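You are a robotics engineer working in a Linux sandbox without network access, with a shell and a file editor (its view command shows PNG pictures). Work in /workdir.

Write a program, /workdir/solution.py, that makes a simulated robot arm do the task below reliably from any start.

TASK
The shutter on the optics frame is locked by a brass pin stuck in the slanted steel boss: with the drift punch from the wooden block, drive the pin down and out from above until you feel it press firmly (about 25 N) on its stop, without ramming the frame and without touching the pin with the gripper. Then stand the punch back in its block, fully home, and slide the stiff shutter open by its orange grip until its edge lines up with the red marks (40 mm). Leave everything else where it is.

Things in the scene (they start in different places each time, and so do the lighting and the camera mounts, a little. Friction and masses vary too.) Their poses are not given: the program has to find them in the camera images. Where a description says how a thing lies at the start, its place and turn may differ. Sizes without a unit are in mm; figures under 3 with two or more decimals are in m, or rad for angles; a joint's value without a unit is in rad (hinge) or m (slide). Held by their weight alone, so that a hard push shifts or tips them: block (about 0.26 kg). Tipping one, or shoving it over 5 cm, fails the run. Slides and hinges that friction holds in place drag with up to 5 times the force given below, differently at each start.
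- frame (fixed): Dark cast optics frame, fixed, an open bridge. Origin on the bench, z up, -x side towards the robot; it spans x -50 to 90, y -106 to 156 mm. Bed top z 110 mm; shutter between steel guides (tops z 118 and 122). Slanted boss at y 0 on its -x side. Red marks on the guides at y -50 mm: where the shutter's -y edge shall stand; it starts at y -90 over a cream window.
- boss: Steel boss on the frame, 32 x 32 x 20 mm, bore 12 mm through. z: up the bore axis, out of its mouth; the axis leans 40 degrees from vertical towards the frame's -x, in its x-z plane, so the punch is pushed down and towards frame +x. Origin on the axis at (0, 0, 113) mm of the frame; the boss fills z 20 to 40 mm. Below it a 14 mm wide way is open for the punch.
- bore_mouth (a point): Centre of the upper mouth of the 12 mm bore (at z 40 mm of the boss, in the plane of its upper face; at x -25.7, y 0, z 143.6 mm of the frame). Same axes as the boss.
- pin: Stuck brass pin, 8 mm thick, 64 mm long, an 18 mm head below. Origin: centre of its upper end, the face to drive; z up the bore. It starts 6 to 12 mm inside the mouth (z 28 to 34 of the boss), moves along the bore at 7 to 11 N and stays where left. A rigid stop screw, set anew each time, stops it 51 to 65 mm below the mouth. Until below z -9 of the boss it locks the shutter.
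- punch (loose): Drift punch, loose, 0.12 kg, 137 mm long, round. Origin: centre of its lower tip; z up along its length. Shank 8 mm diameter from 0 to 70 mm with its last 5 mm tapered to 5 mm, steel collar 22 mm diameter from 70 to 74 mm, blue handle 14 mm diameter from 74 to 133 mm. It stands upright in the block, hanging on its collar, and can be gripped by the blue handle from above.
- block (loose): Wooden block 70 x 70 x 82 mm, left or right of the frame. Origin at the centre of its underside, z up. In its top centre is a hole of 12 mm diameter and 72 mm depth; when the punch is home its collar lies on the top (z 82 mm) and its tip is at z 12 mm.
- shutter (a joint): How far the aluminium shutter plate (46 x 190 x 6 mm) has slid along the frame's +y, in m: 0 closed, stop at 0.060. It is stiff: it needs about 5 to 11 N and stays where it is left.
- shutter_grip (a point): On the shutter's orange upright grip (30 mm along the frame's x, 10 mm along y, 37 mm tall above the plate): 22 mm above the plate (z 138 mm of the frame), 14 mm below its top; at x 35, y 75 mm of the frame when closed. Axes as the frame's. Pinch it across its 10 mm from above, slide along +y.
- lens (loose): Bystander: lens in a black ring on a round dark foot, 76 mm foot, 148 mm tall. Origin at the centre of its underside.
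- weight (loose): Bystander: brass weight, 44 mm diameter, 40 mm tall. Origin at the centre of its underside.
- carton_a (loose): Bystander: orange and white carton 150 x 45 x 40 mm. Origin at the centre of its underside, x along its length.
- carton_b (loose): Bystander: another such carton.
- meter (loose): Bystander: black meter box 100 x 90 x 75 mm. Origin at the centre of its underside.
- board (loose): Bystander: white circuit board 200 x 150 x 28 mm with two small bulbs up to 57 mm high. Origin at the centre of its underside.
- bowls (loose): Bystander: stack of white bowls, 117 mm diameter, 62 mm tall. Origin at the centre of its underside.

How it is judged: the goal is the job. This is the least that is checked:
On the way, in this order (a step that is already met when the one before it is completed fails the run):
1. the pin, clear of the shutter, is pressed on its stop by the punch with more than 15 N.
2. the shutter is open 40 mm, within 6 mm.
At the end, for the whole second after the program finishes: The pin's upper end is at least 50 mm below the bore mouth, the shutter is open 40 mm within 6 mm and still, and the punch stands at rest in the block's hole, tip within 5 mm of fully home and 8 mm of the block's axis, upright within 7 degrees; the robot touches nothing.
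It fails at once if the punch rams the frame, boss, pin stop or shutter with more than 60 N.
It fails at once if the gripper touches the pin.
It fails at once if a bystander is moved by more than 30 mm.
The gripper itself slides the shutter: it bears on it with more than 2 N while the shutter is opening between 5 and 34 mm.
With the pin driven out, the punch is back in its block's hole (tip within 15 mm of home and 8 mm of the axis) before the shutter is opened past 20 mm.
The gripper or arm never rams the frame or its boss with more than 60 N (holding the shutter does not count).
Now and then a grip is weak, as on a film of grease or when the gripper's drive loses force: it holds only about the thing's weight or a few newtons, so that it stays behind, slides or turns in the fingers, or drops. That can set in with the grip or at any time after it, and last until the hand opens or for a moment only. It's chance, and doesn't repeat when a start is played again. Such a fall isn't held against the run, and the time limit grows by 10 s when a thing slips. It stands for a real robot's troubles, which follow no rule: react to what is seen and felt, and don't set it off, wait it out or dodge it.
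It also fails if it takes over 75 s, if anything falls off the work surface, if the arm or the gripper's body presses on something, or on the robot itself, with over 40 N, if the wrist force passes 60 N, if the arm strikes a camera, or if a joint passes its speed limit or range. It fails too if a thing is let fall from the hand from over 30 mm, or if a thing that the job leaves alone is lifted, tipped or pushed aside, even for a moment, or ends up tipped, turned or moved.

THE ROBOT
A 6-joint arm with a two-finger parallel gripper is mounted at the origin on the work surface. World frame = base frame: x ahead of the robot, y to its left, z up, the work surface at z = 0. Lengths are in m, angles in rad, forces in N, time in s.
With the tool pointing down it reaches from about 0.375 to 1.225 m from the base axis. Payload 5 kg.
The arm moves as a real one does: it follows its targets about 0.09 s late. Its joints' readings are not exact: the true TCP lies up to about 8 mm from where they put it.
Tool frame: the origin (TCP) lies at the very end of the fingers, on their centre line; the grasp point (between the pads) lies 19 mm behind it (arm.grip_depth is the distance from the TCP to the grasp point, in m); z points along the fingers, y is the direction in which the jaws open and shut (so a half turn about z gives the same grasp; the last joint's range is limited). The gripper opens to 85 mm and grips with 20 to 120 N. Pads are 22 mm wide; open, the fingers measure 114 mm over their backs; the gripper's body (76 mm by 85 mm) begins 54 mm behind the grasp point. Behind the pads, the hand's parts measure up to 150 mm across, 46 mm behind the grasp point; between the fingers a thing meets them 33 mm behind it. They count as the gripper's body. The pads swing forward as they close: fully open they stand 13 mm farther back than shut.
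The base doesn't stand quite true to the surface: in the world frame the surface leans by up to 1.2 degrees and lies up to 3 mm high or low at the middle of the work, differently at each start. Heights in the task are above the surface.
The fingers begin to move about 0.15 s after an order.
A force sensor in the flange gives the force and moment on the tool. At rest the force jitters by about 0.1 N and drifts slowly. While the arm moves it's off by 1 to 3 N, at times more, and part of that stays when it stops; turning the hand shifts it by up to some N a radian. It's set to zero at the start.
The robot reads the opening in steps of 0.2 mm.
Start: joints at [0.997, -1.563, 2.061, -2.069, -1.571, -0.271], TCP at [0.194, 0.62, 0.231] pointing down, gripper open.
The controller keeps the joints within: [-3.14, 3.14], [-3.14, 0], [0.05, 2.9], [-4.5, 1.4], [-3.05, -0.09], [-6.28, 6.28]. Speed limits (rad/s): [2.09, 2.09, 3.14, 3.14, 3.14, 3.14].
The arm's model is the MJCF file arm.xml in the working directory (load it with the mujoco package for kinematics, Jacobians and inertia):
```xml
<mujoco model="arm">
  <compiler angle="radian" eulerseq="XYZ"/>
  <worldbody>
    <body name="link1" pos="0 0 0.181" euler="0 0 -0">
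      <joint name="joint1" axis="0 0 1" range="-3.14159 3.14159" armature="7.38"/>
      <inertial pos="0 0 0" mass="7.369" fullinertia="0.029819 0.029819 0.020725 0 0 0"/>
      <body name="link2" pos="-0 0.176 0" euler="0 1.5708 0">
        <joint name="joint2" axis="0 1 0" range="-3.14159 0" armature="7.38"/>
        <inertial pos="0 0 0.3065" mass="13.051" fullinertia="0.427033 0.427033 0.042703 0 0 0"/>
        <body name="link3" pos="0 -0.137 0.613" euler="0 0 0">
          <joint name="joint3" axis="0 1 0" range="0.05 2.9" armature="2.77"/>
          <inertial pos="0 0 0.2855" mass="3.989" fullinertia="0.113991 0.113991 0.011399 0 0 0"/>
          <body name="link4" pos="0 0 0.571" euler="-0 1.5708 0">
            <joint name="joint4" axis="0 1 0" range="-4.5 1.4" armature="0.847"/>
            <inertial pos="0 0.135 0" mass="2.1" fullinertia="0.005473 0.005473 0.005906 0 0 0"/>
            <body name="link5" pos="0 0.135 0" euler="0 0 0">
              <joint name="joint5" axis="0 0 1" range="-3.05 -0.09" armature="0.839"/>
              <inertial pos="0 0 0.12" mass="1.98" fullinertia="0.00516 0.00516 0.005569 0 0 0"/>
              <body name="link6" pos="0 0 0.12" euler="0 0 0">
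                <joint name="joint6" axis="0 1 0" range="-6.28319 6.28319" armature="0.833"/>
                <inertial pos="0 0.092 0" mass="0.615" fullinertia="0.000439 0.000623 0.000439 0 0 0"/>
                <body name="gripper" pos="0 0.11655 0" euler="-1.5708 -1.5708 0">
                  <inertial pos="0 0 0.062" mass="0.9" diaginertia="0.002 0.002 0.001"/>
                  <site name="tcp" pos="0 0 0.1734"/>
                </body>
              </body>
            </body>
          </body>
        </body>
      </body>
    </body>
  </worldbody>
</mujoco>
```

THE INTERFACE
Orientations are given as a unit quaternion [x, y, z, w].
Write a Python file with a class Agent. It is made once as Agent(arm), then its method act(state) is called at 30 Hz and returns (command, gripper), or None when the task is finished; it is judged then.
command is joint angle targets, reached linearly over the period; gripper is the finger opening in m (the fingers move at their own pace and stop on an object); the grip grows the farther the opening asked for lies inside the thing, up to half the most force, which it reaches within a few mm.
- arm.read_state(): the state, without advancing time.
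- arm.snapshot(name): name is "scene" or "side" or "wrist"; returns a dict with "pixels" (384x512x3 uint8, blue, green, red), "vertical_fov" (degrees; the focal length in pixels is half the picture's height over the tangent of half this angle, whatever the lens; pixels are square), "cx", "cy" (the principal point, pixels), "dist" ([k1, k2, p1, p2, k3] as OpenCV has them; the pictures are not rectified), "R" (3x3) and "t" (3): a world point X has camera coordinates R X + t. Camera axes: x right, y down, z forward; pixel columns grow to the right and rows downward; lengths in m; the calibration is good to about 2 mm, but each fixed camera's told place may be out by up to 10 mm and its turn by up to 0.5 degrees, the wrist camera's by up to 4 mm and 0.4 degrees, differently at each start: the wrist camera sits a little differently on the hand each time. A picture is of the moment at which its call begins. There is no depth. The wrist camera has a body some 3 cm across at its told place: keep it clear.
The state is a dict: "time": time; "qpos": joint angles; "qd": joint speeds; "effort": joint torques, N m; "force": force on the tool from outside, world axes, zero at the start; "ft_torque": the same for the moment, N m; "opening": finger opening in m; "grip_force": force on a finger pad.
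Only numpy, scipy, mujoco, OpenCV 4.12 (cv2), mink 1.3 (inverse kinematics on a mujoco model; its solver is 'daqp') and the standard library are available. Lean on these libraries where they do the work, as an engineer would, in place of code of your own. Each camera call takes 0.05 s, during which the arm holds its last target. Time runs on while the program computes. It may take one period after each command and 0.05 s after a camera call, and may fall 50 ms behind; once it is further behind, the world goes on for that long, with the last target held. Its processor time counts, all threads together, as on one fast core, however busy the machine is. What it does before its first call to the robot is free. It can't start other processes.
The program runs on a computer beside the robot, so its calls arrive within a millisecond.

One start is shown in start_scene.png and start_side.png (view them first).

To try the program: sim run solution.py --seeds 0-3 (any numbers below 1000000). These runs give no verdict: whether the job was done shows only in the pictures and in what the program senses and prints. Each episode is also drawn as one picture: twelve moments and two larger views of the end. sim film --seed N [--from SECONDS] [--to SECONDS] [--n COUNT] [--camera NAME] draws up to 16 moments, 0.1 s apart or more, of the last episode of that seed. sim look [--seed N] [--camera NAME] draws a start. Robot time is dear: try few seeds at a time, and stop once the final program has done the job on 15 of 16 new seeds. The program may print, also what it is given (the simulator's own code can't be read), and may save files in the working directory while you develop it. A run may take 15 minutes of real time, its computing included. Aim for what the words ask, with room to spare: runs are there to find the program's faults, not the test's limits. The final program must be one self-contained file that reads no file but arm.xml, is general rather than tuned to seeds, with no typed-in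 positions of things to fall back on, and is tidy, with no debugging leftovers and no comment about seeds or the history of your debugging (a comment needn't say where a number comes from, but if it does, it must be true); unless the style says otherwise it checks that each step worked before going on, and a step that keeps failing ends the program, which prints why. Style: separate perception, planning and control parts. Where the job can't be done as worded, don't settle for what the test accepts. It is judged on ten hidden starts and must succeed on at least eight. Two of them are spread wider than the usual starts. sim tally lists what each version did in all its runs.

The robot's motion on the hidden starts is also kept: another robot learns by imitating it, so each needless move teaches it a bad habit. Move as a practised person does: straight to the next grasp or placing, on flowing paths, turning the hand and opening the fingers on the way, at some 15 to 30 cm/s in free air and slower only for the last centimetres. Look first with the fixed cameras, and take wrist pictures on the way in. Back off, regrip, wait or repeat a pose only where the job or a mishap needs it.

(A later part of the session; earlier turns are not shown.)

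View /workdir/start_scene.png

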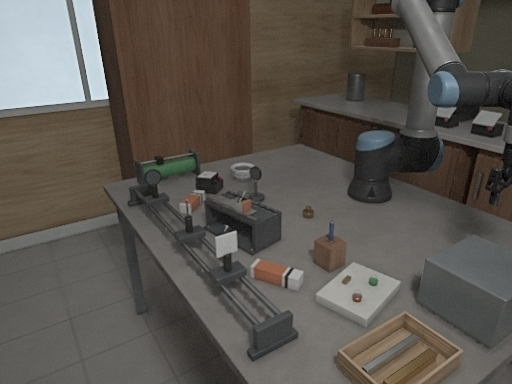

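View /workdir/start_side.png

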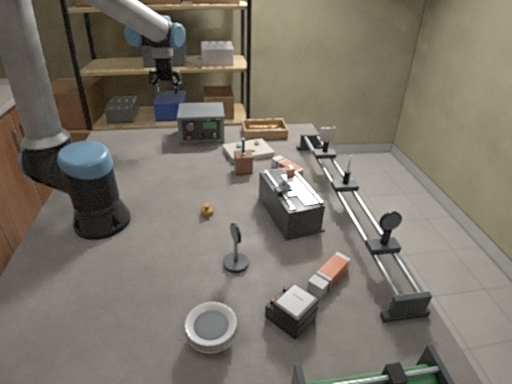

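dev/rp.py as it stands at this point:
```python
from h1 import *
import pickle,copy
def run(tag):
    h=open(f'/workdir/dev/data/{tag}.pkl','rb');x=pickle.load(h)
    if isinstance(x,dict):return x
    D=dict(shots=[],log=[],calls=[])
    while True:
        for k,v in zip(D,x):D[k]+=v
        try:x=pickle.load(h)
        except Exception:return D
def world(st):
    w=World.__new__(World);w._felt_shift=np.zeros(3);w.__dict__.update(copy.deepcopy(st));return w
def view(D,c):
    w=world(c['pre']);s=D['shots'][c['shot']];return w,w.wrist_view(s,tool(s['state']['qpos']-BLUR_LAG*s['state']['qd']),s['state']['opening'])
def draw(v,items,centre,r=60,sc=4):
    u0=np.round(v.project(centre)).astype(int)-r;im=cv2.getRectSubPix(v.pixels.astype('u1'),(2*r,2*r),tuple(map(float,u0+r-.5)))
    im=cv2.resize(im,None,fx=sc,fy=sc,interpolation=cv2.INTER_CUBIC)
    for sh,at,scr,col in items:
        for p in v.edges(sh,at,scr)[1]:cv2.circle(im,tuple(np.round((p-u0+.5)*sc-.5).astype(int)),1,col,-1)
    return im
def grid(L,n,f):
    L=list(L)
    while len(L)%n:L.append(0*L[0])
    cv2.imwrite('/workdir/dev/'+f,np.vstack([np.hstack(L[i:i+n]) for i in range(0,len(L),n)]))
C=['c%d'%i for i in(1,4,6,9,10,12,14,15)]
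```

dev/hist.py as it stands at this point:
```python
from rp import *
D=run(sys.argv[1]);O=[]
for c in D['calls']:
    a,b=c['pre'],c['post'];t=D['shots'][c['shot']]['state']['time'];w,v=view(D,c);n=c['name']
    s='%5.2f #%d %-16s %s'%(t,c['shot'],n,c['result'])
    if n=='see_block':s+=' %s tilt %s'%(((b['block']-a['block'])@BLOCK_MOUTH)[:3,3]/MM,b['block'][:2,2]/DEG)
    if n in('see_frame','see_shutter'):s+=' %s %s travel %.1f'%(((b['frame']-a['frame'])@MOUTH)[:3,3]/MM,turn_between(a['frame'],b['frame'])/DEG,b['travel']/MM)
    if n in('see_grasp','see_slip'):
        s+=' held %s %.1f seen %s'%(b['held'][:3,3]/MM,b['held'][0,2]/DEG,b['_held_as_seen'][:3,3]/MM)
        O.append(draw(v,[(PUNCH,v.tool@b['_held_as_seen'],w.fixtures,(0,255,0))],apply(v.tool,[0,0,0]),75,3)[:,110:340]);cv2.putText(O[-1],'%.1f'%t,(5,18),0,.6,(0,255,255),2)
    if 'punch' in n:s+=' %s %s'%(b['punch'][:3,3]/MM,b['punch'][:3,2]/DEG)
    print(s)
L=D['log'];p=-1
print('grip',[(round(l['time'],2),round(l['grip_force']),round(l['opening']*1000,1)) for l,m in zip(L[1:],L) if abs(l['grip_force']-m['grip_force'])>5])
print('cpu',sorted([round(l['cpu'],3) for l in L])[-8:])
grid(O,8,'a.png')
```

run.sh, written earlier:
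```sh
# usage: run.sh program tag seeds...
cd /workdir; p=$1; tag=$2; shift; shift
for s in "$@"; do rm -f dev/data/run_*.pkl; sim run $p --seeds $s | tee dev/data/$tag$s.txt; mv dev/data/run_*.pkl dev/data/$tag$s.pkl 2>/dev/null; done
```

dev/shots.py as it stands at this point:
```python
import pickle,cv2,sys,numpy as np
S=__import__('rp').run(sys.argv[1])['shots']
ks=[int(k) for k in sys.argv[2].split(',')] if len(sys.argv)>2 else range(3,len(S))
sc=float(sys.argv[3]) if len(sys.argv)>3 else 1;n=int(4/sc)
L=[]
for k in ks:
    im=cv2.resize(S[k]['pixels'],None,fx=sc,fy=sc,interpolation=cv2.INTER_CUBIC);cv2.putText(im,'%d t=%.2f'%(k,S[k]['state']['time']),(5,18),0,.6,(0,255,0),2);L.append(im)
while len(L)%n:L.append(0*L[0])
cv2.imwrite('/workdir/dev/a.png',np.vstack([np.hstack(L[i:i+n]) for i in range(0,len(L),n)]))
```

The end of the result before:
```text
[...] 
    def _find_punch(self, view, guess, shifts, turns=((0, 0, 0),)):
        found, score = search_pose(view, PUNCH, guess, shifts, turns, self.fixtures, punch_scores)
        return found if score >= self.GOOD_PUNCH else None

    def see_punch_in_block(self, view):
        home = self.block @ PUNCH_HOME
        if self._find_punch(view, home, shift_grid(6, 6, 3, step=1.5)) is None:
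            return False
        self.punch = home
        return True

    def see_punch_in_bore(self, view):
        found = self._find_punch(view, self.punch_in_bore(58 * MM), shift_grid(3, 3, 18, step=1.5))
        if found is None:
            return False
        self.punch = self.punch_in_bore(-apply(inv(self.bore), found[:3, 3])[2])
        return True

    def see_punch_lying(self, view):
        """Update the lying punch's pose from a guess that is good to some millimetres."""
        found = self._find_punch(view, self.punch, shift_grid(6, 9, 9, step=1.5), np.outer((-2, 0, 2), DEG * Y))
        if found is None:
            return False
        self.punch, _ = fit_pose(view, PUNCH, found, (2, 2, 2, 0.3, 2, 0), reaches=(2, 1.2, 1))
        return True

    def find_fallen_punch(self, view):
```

```bash
cd /workdir/dev; python - <<'E'
from rp import *
rng=np.random.default_rng(0)
def sc(w,v):return search_pose(v,PUNCH,w.block@PUNCH_HOME,shift_grid(6,6,3,step=1.5),screens=w.fixtures,score=punch_scores)[1]
for t in 'n1 n39 n55 n56 n101 d3 d55 d102'.split():
    D=run(t);E=[];T=[]
    for c in D['calls']:
        if c['name']=='see_block' and c['pre']['held'] is not None:
            w,v=view(D,c);E.append(sc(w,v))
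        if c['name']=='see_punch_in_block' and c['result']:
            for g,tint in((1,(1,1,1)),(.6,(1,1,1)),(1,(.88,1,1.1)),(.7,(.88,1,1.1)),(1.35,(1,1,1))):
                w,v=view(D,c);v.pixels=(v.pixels*g*np.array(tint)+rng.normal(0,1.5,v.pixels.shape)).clip(0,255).astype('f4');T.append(sc(w,v))
    print(t,'empty',np.round(np.array(E)*100),'full',np.round(np.array(T)*100))
E
```

```text
n1 empty [13. 13.] full [107. 102.  97.  92. 109.]
n39 empty [14. 12.] full [102.  96.  80.  73. 106.]
n55 empty [24.  4.] full [109. 103.  97.  93. 112.]
n56 empty [19.  4.] full [114. 105.  92.  84. 118.]
n101 empty [11. 11.] full [ 99.  94.  81.  72. 102.]
d3 empty [14.  6.  6. 25. 12.] full [108. 101.  92.  87. 111.]
d55 empty [ 8. 10.] full [108. 103.  91.  88. 114.]
d102 empty [36.  6.] full [113. 105.  92.  84. 116.]
```

```bash
cd /workdir; md5sum solution.py; sim run solution.py --seeds 200-203
```

```text
db46bf70add571349c31768313237d1f  solution.py
seed 200: ran (26.62 s, 0.12 s of it while the program computed)
  peaks (forces smoothed over 0.04 s; joint_speed as a share of its limit): {'wrist_N': 30.67, 'joint_speed': 0.53}
  printed:
      5.5 s  Punch gripped.
     13.1 s  Pin 60.2 mm deep, pressed with 25.9 N after a drag of 8.9 N.
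     18.6 s  Punch 70.4 mm deep in its block.
     25.3 s  Shutter open 40.8 mm.
     25.3 s  Done.
seed 201: ran (24.24 s, 0.11 s of it while the program computed)
  peaks (forces smoothed over 0.04 s; joint_speed as a share of its limit): {'wrist_N': 30.22, 'joint_speed': 0.47}
  printed:
      3.6 s  Punch gripped.
     10.8 s  Pin 56.4 mm deep, pressed with 25.5 N after a drag of 8.9 N.
     16.4 s  Punch 70.4 mm deep in its block.
     22.9 s  Shutter open 40.6 mm.
     22.9 s  Done.
seed 202: ran (24.35 s, 0.12 s of it while the program computed)
  peaks (forces smoothed over 0.04 s; joint_speed as a share of its limit): {'wrist_N': 32.67, 'joint_speed': 0.55}
  printed:
      3.3 s  Punch gripped.
     11.6 s  Pin 65.0 mm deep, pressed with 26.3 N after a drag of 10.0 N.
     17.1 s  Punch 70.4 mm deep in its block.
     23.0 s  Shutter open 40.6 mm.
     23.0 s  Done.
seed 203: ran (26.38 s, 0.12 s of it while the program computed)
  peaks (forces smoothed over 0.04 s; joint_speed as a share of its limit): {'wrist_N': 29.23, 'joint_speed': 0.49}
  printed:
      5.7 s  Punch gripped.
     13.3 s  Pin 62.7 mm deep, pressed with 25.3 N after a drag of 8.4 N.
     18.6 s  Punch 70.2 mm deep in its block.
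     25.0 s  Shutter open 40.6 mm.
     25.0 s  Done.
seed 200 drawn, picture: /workdir/pics/film_106_200.png
seed 201 drawn, picture: /workdir/pics/film_106_201.png
seed 202 drawn, picture: /workdir/pics/film_106_202.png
seed 203 drawn, picture: /workdir/pics/film_106_203.png
4 run
```

```bash
cd /workdir; cat > dev/ends.py <<'E'
import sys,glob,cv2,numpy as np
L=[]
for s in sys.argv[1:]:
    f=max(glob.glob(f'/workdir/pics/film_*_{s}.png'),key=lambda f:int(f.split('_')[1]));im=cv2.imread(f)[675:];cv2.putText(im,s,(80,30),0,1,(0,255,0),2);L.append(cv2.resize(im,None,fx=.83,fy=.83,interpolation=cv2.INTER_AREA))
cv2.imwrite('/workdir/dev/a.png',np.vstack([np.hstack(L[i:i+2]) for i in range(0,len(L),2)]))
E
sim run solution.py --seeds 204-207; python dev/ends.py 200 201 202 203 204 205 206 207
```

View /workdir/dev/a.png

```text
seed 204: ran (24.23 s, 0.1 s of it while the program computed)
  peaks (forces smoothed over 0.04 s; joint_speed as a share of its limit): {'wrist_N': 31.79, 'joint_speed': 0.55}
  printed:
      3.2 s  Punch gripped.
     11.2 s  Pin 64.7 mm deep, pressed with 25.4 N after a drag of 9.1 N.
     16.6 s  Punch 70.4 mm deep in its block.
     22.9 s  Shutter open 40.8 mm.
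     22.9 s  Done.
seed 205: ran (25.53 s, 0.1 s of it while the program computed)
  peaks (forces smoothed over 0.04 s; joint_speed as a share of its limit): {'wrist_N': 29.42, 'joint_speed': 0.48}
  printed:
      5.0 s  Punch gripped.
     12.4 s  Pin 59.9 mm deep, pressed with 25.5 N after a drag of 8.5 N.
     17.7 s  Punch 70.3 mm deep in its block.
     24.2 s  Shutter open 40.4 mm.
     24.2 s  Done.
seed 206: ran (23.91 s, 0.11 s of it while the program computed)
  peaks (forces smoothed over 0.04 s; joint_speed as a share of its limit): {'wrist_N': 31.52, 'joint_speed': 0.64}
  printed:
      3.4 s  Punch gripped.
     10.7 s  Pin 58.6 mm deep, pressed with 23.9 N after a drag of 8.0 N.
     16.2 s  Punch 70.3 mm deep in its block.
     22.6 s  Shutter open 40.6 mm.
     22.6 s  Done.
seed 207: ran (28.98 s, 0.1 s of it while the program computed)
  peaks (forces smoothed over 0.04 s; joint_speed as a share of its limit): {'wrist_N': 50.44, 'joint_speed': 0.5}
  printed:
      2.7 s  Mishap: the hand bumped into something.
      5.5 s  Punch gripped.
     14.3 s  Pin 64.1 mm deep, pressed with 25.5 N after a drag of 8.8 N.
     21.4 s  Punch 70.6 mm deep in its block.
     27.6 s  Shutter open 40.6 mm.
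     27.6 s  Done.
seed 204 drawn, picture: /workdir/pics/film_110_204.png
seed 205 drawn, picture: /workdir/pics/film_110_205.png
seed 206 drawn, picture: /workdir/pics/film_110_206.png
seed 207 drawn, picture: /workdir/pics/film_110_207.png
4 run
```

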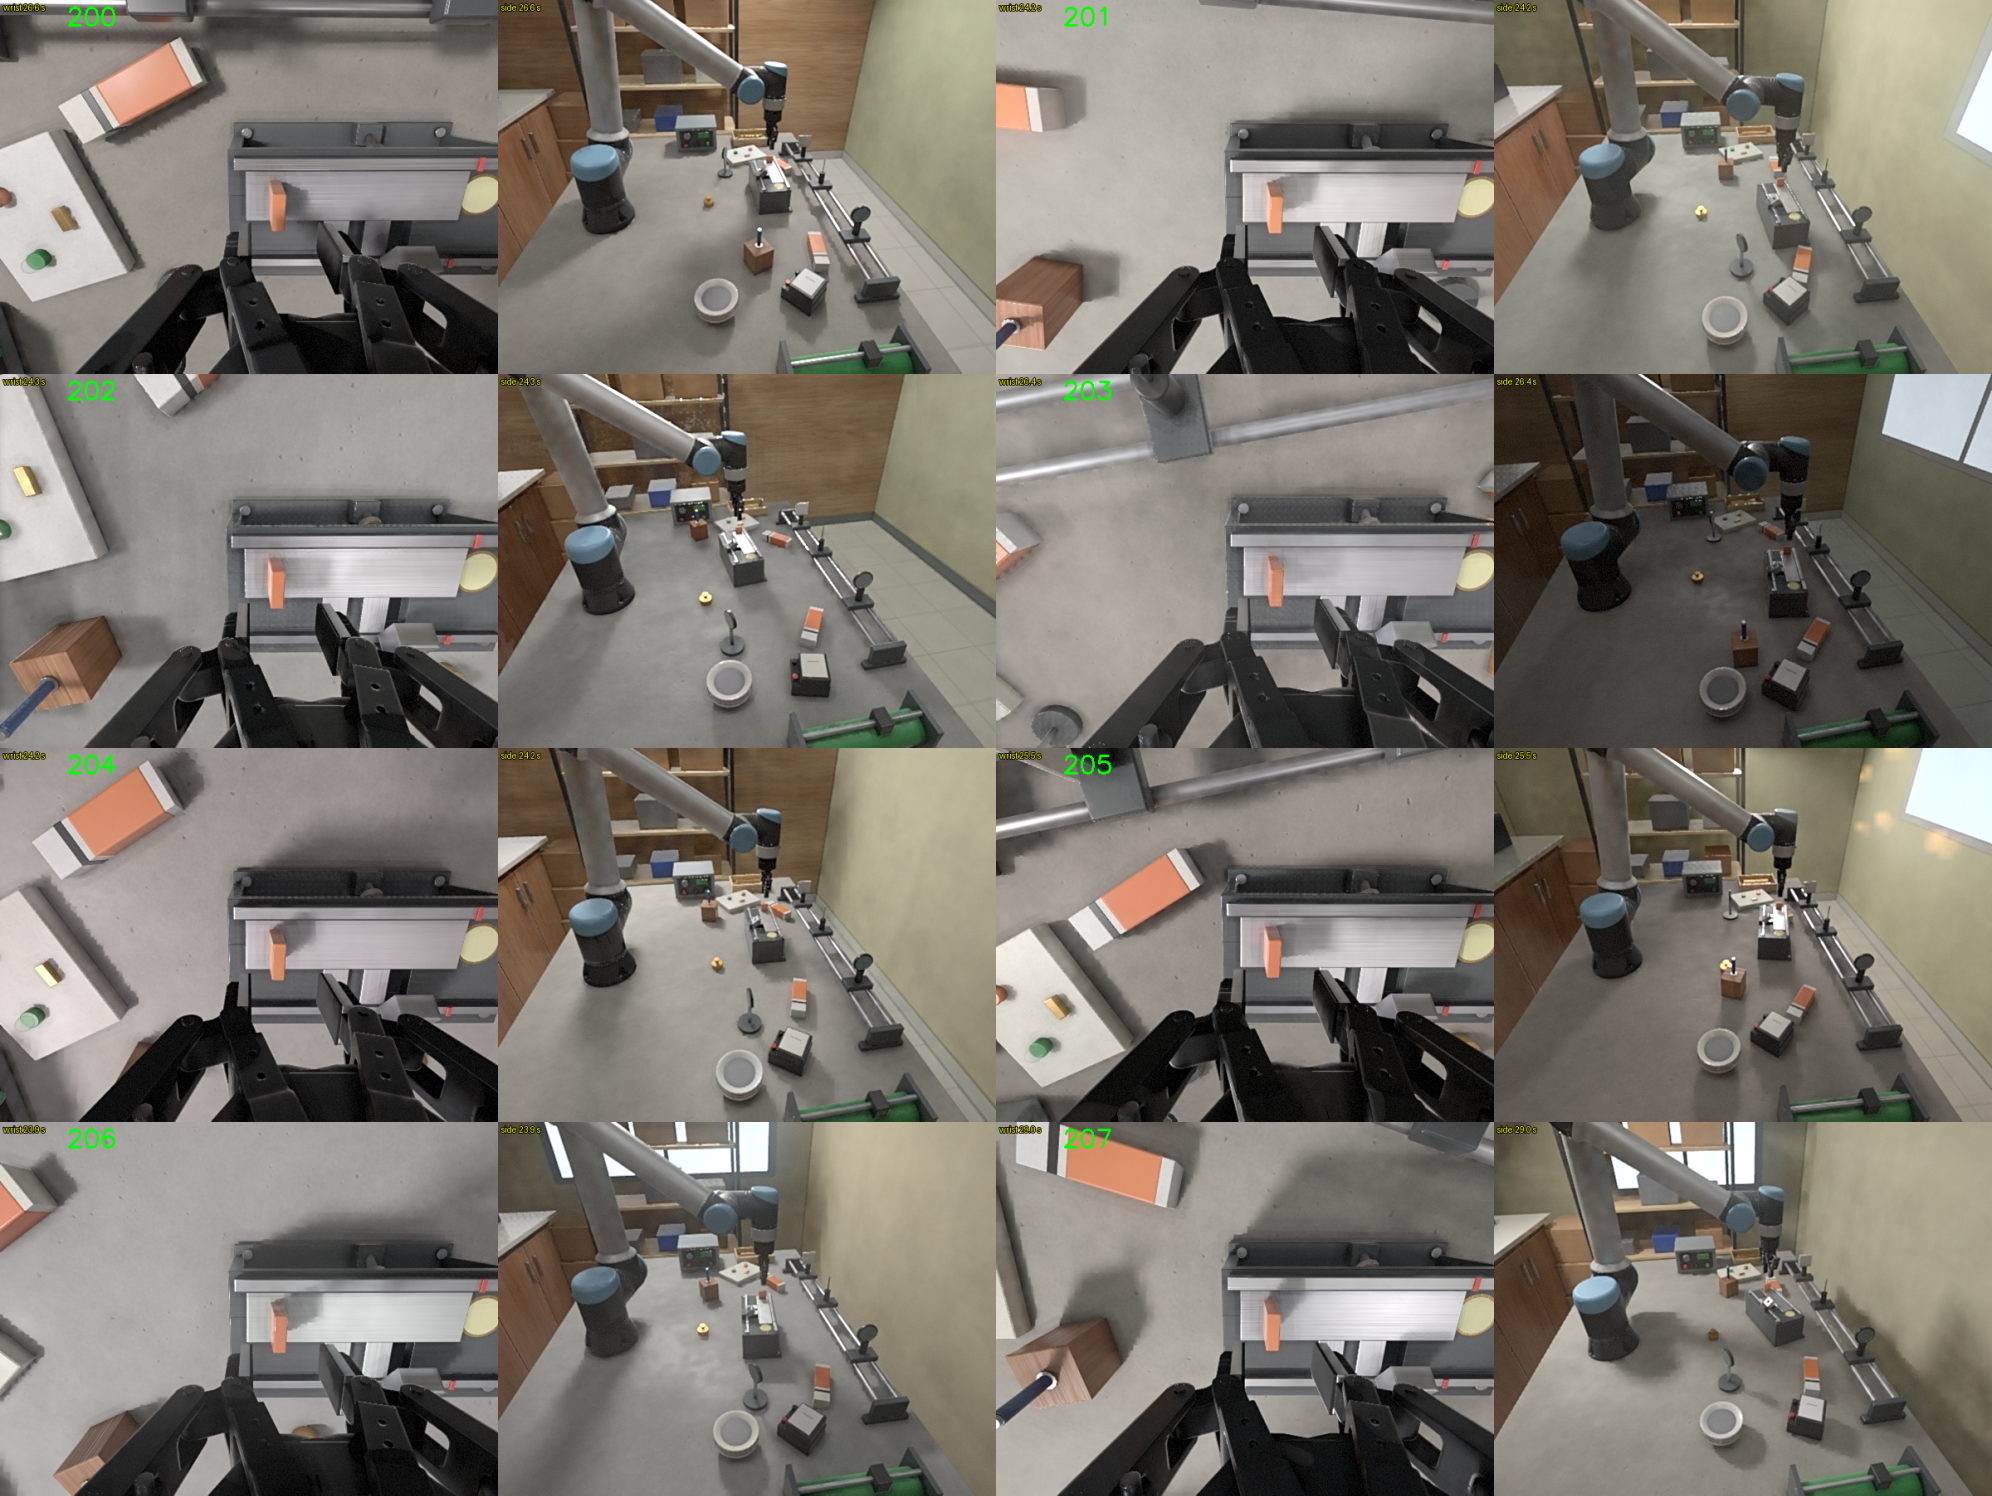

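```bash
cd /workdir/dev; sh run.sh dev/logged.py n 207 | head -5; python hist.py n207 | head -8; cat > t26.py <<'E'
from rp import *
D=run(sys.argv[1]);O=[]
for c in D['calls'][:4]:
    if c['name']=='see_block':
        w,v=view(D,c);O.append(draw(v,[(BLOCK,c['pre']['block'],[],(0,0,255)),(BLOCK,c['post']['block'],[],(0,255,0))],apply(c['post']['block'],[0,0,.08]),110,3))
grid(O,2,'a.png')
E
python t26.py n207
```

View /workdir/dev/a.png

```text
seed 207: ran (29.15 s, 0.07 s of it while the program computed)
  peaks (forces smoothed over 0.04 s; joint_speed as a share of its limit): {'wrist_N': 50.67, 'joint_speed': 0.5}
  printed:
      2.6 s  Mishap: the hand bumped into something.
      5.4 s  Punch gripped.
 2.08 #3 see_block        True [17.4  3.1  9.4] tilt [ 0.1 -0.1]
 4.03 #4 see_block        True [ 0.8 -0.6  1.6] tilt [ 0.1 -0.1]
 4.65 #5 see_block        True [ 0.2 -0.1 -1.9] tilt [ 0.1 -0.1]
 5.43 #6 see_grasp        None held [-0.6  0.1 90.9] 0.2 seen [-0.6  0.1 90.9]
 6.12 #7 see_slip         False held [-0.6  0.  90.7] 0.3 seen [-0.6  0.  90.7]
 7.57 #8 see_slip         False held [-1.6  0.1 91.7] 0.4 seen [-1.6  0.1 91.7]
 7.57 #8 see_frame        True [-4.   1.5 -3. ] [-0.1  0.6 -0.2] travel 0.0
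 8.22 #9 see_slip         False held [-1.1  0.1 91.1] 0.3 seen [-1.1  0.1 91.1]
```

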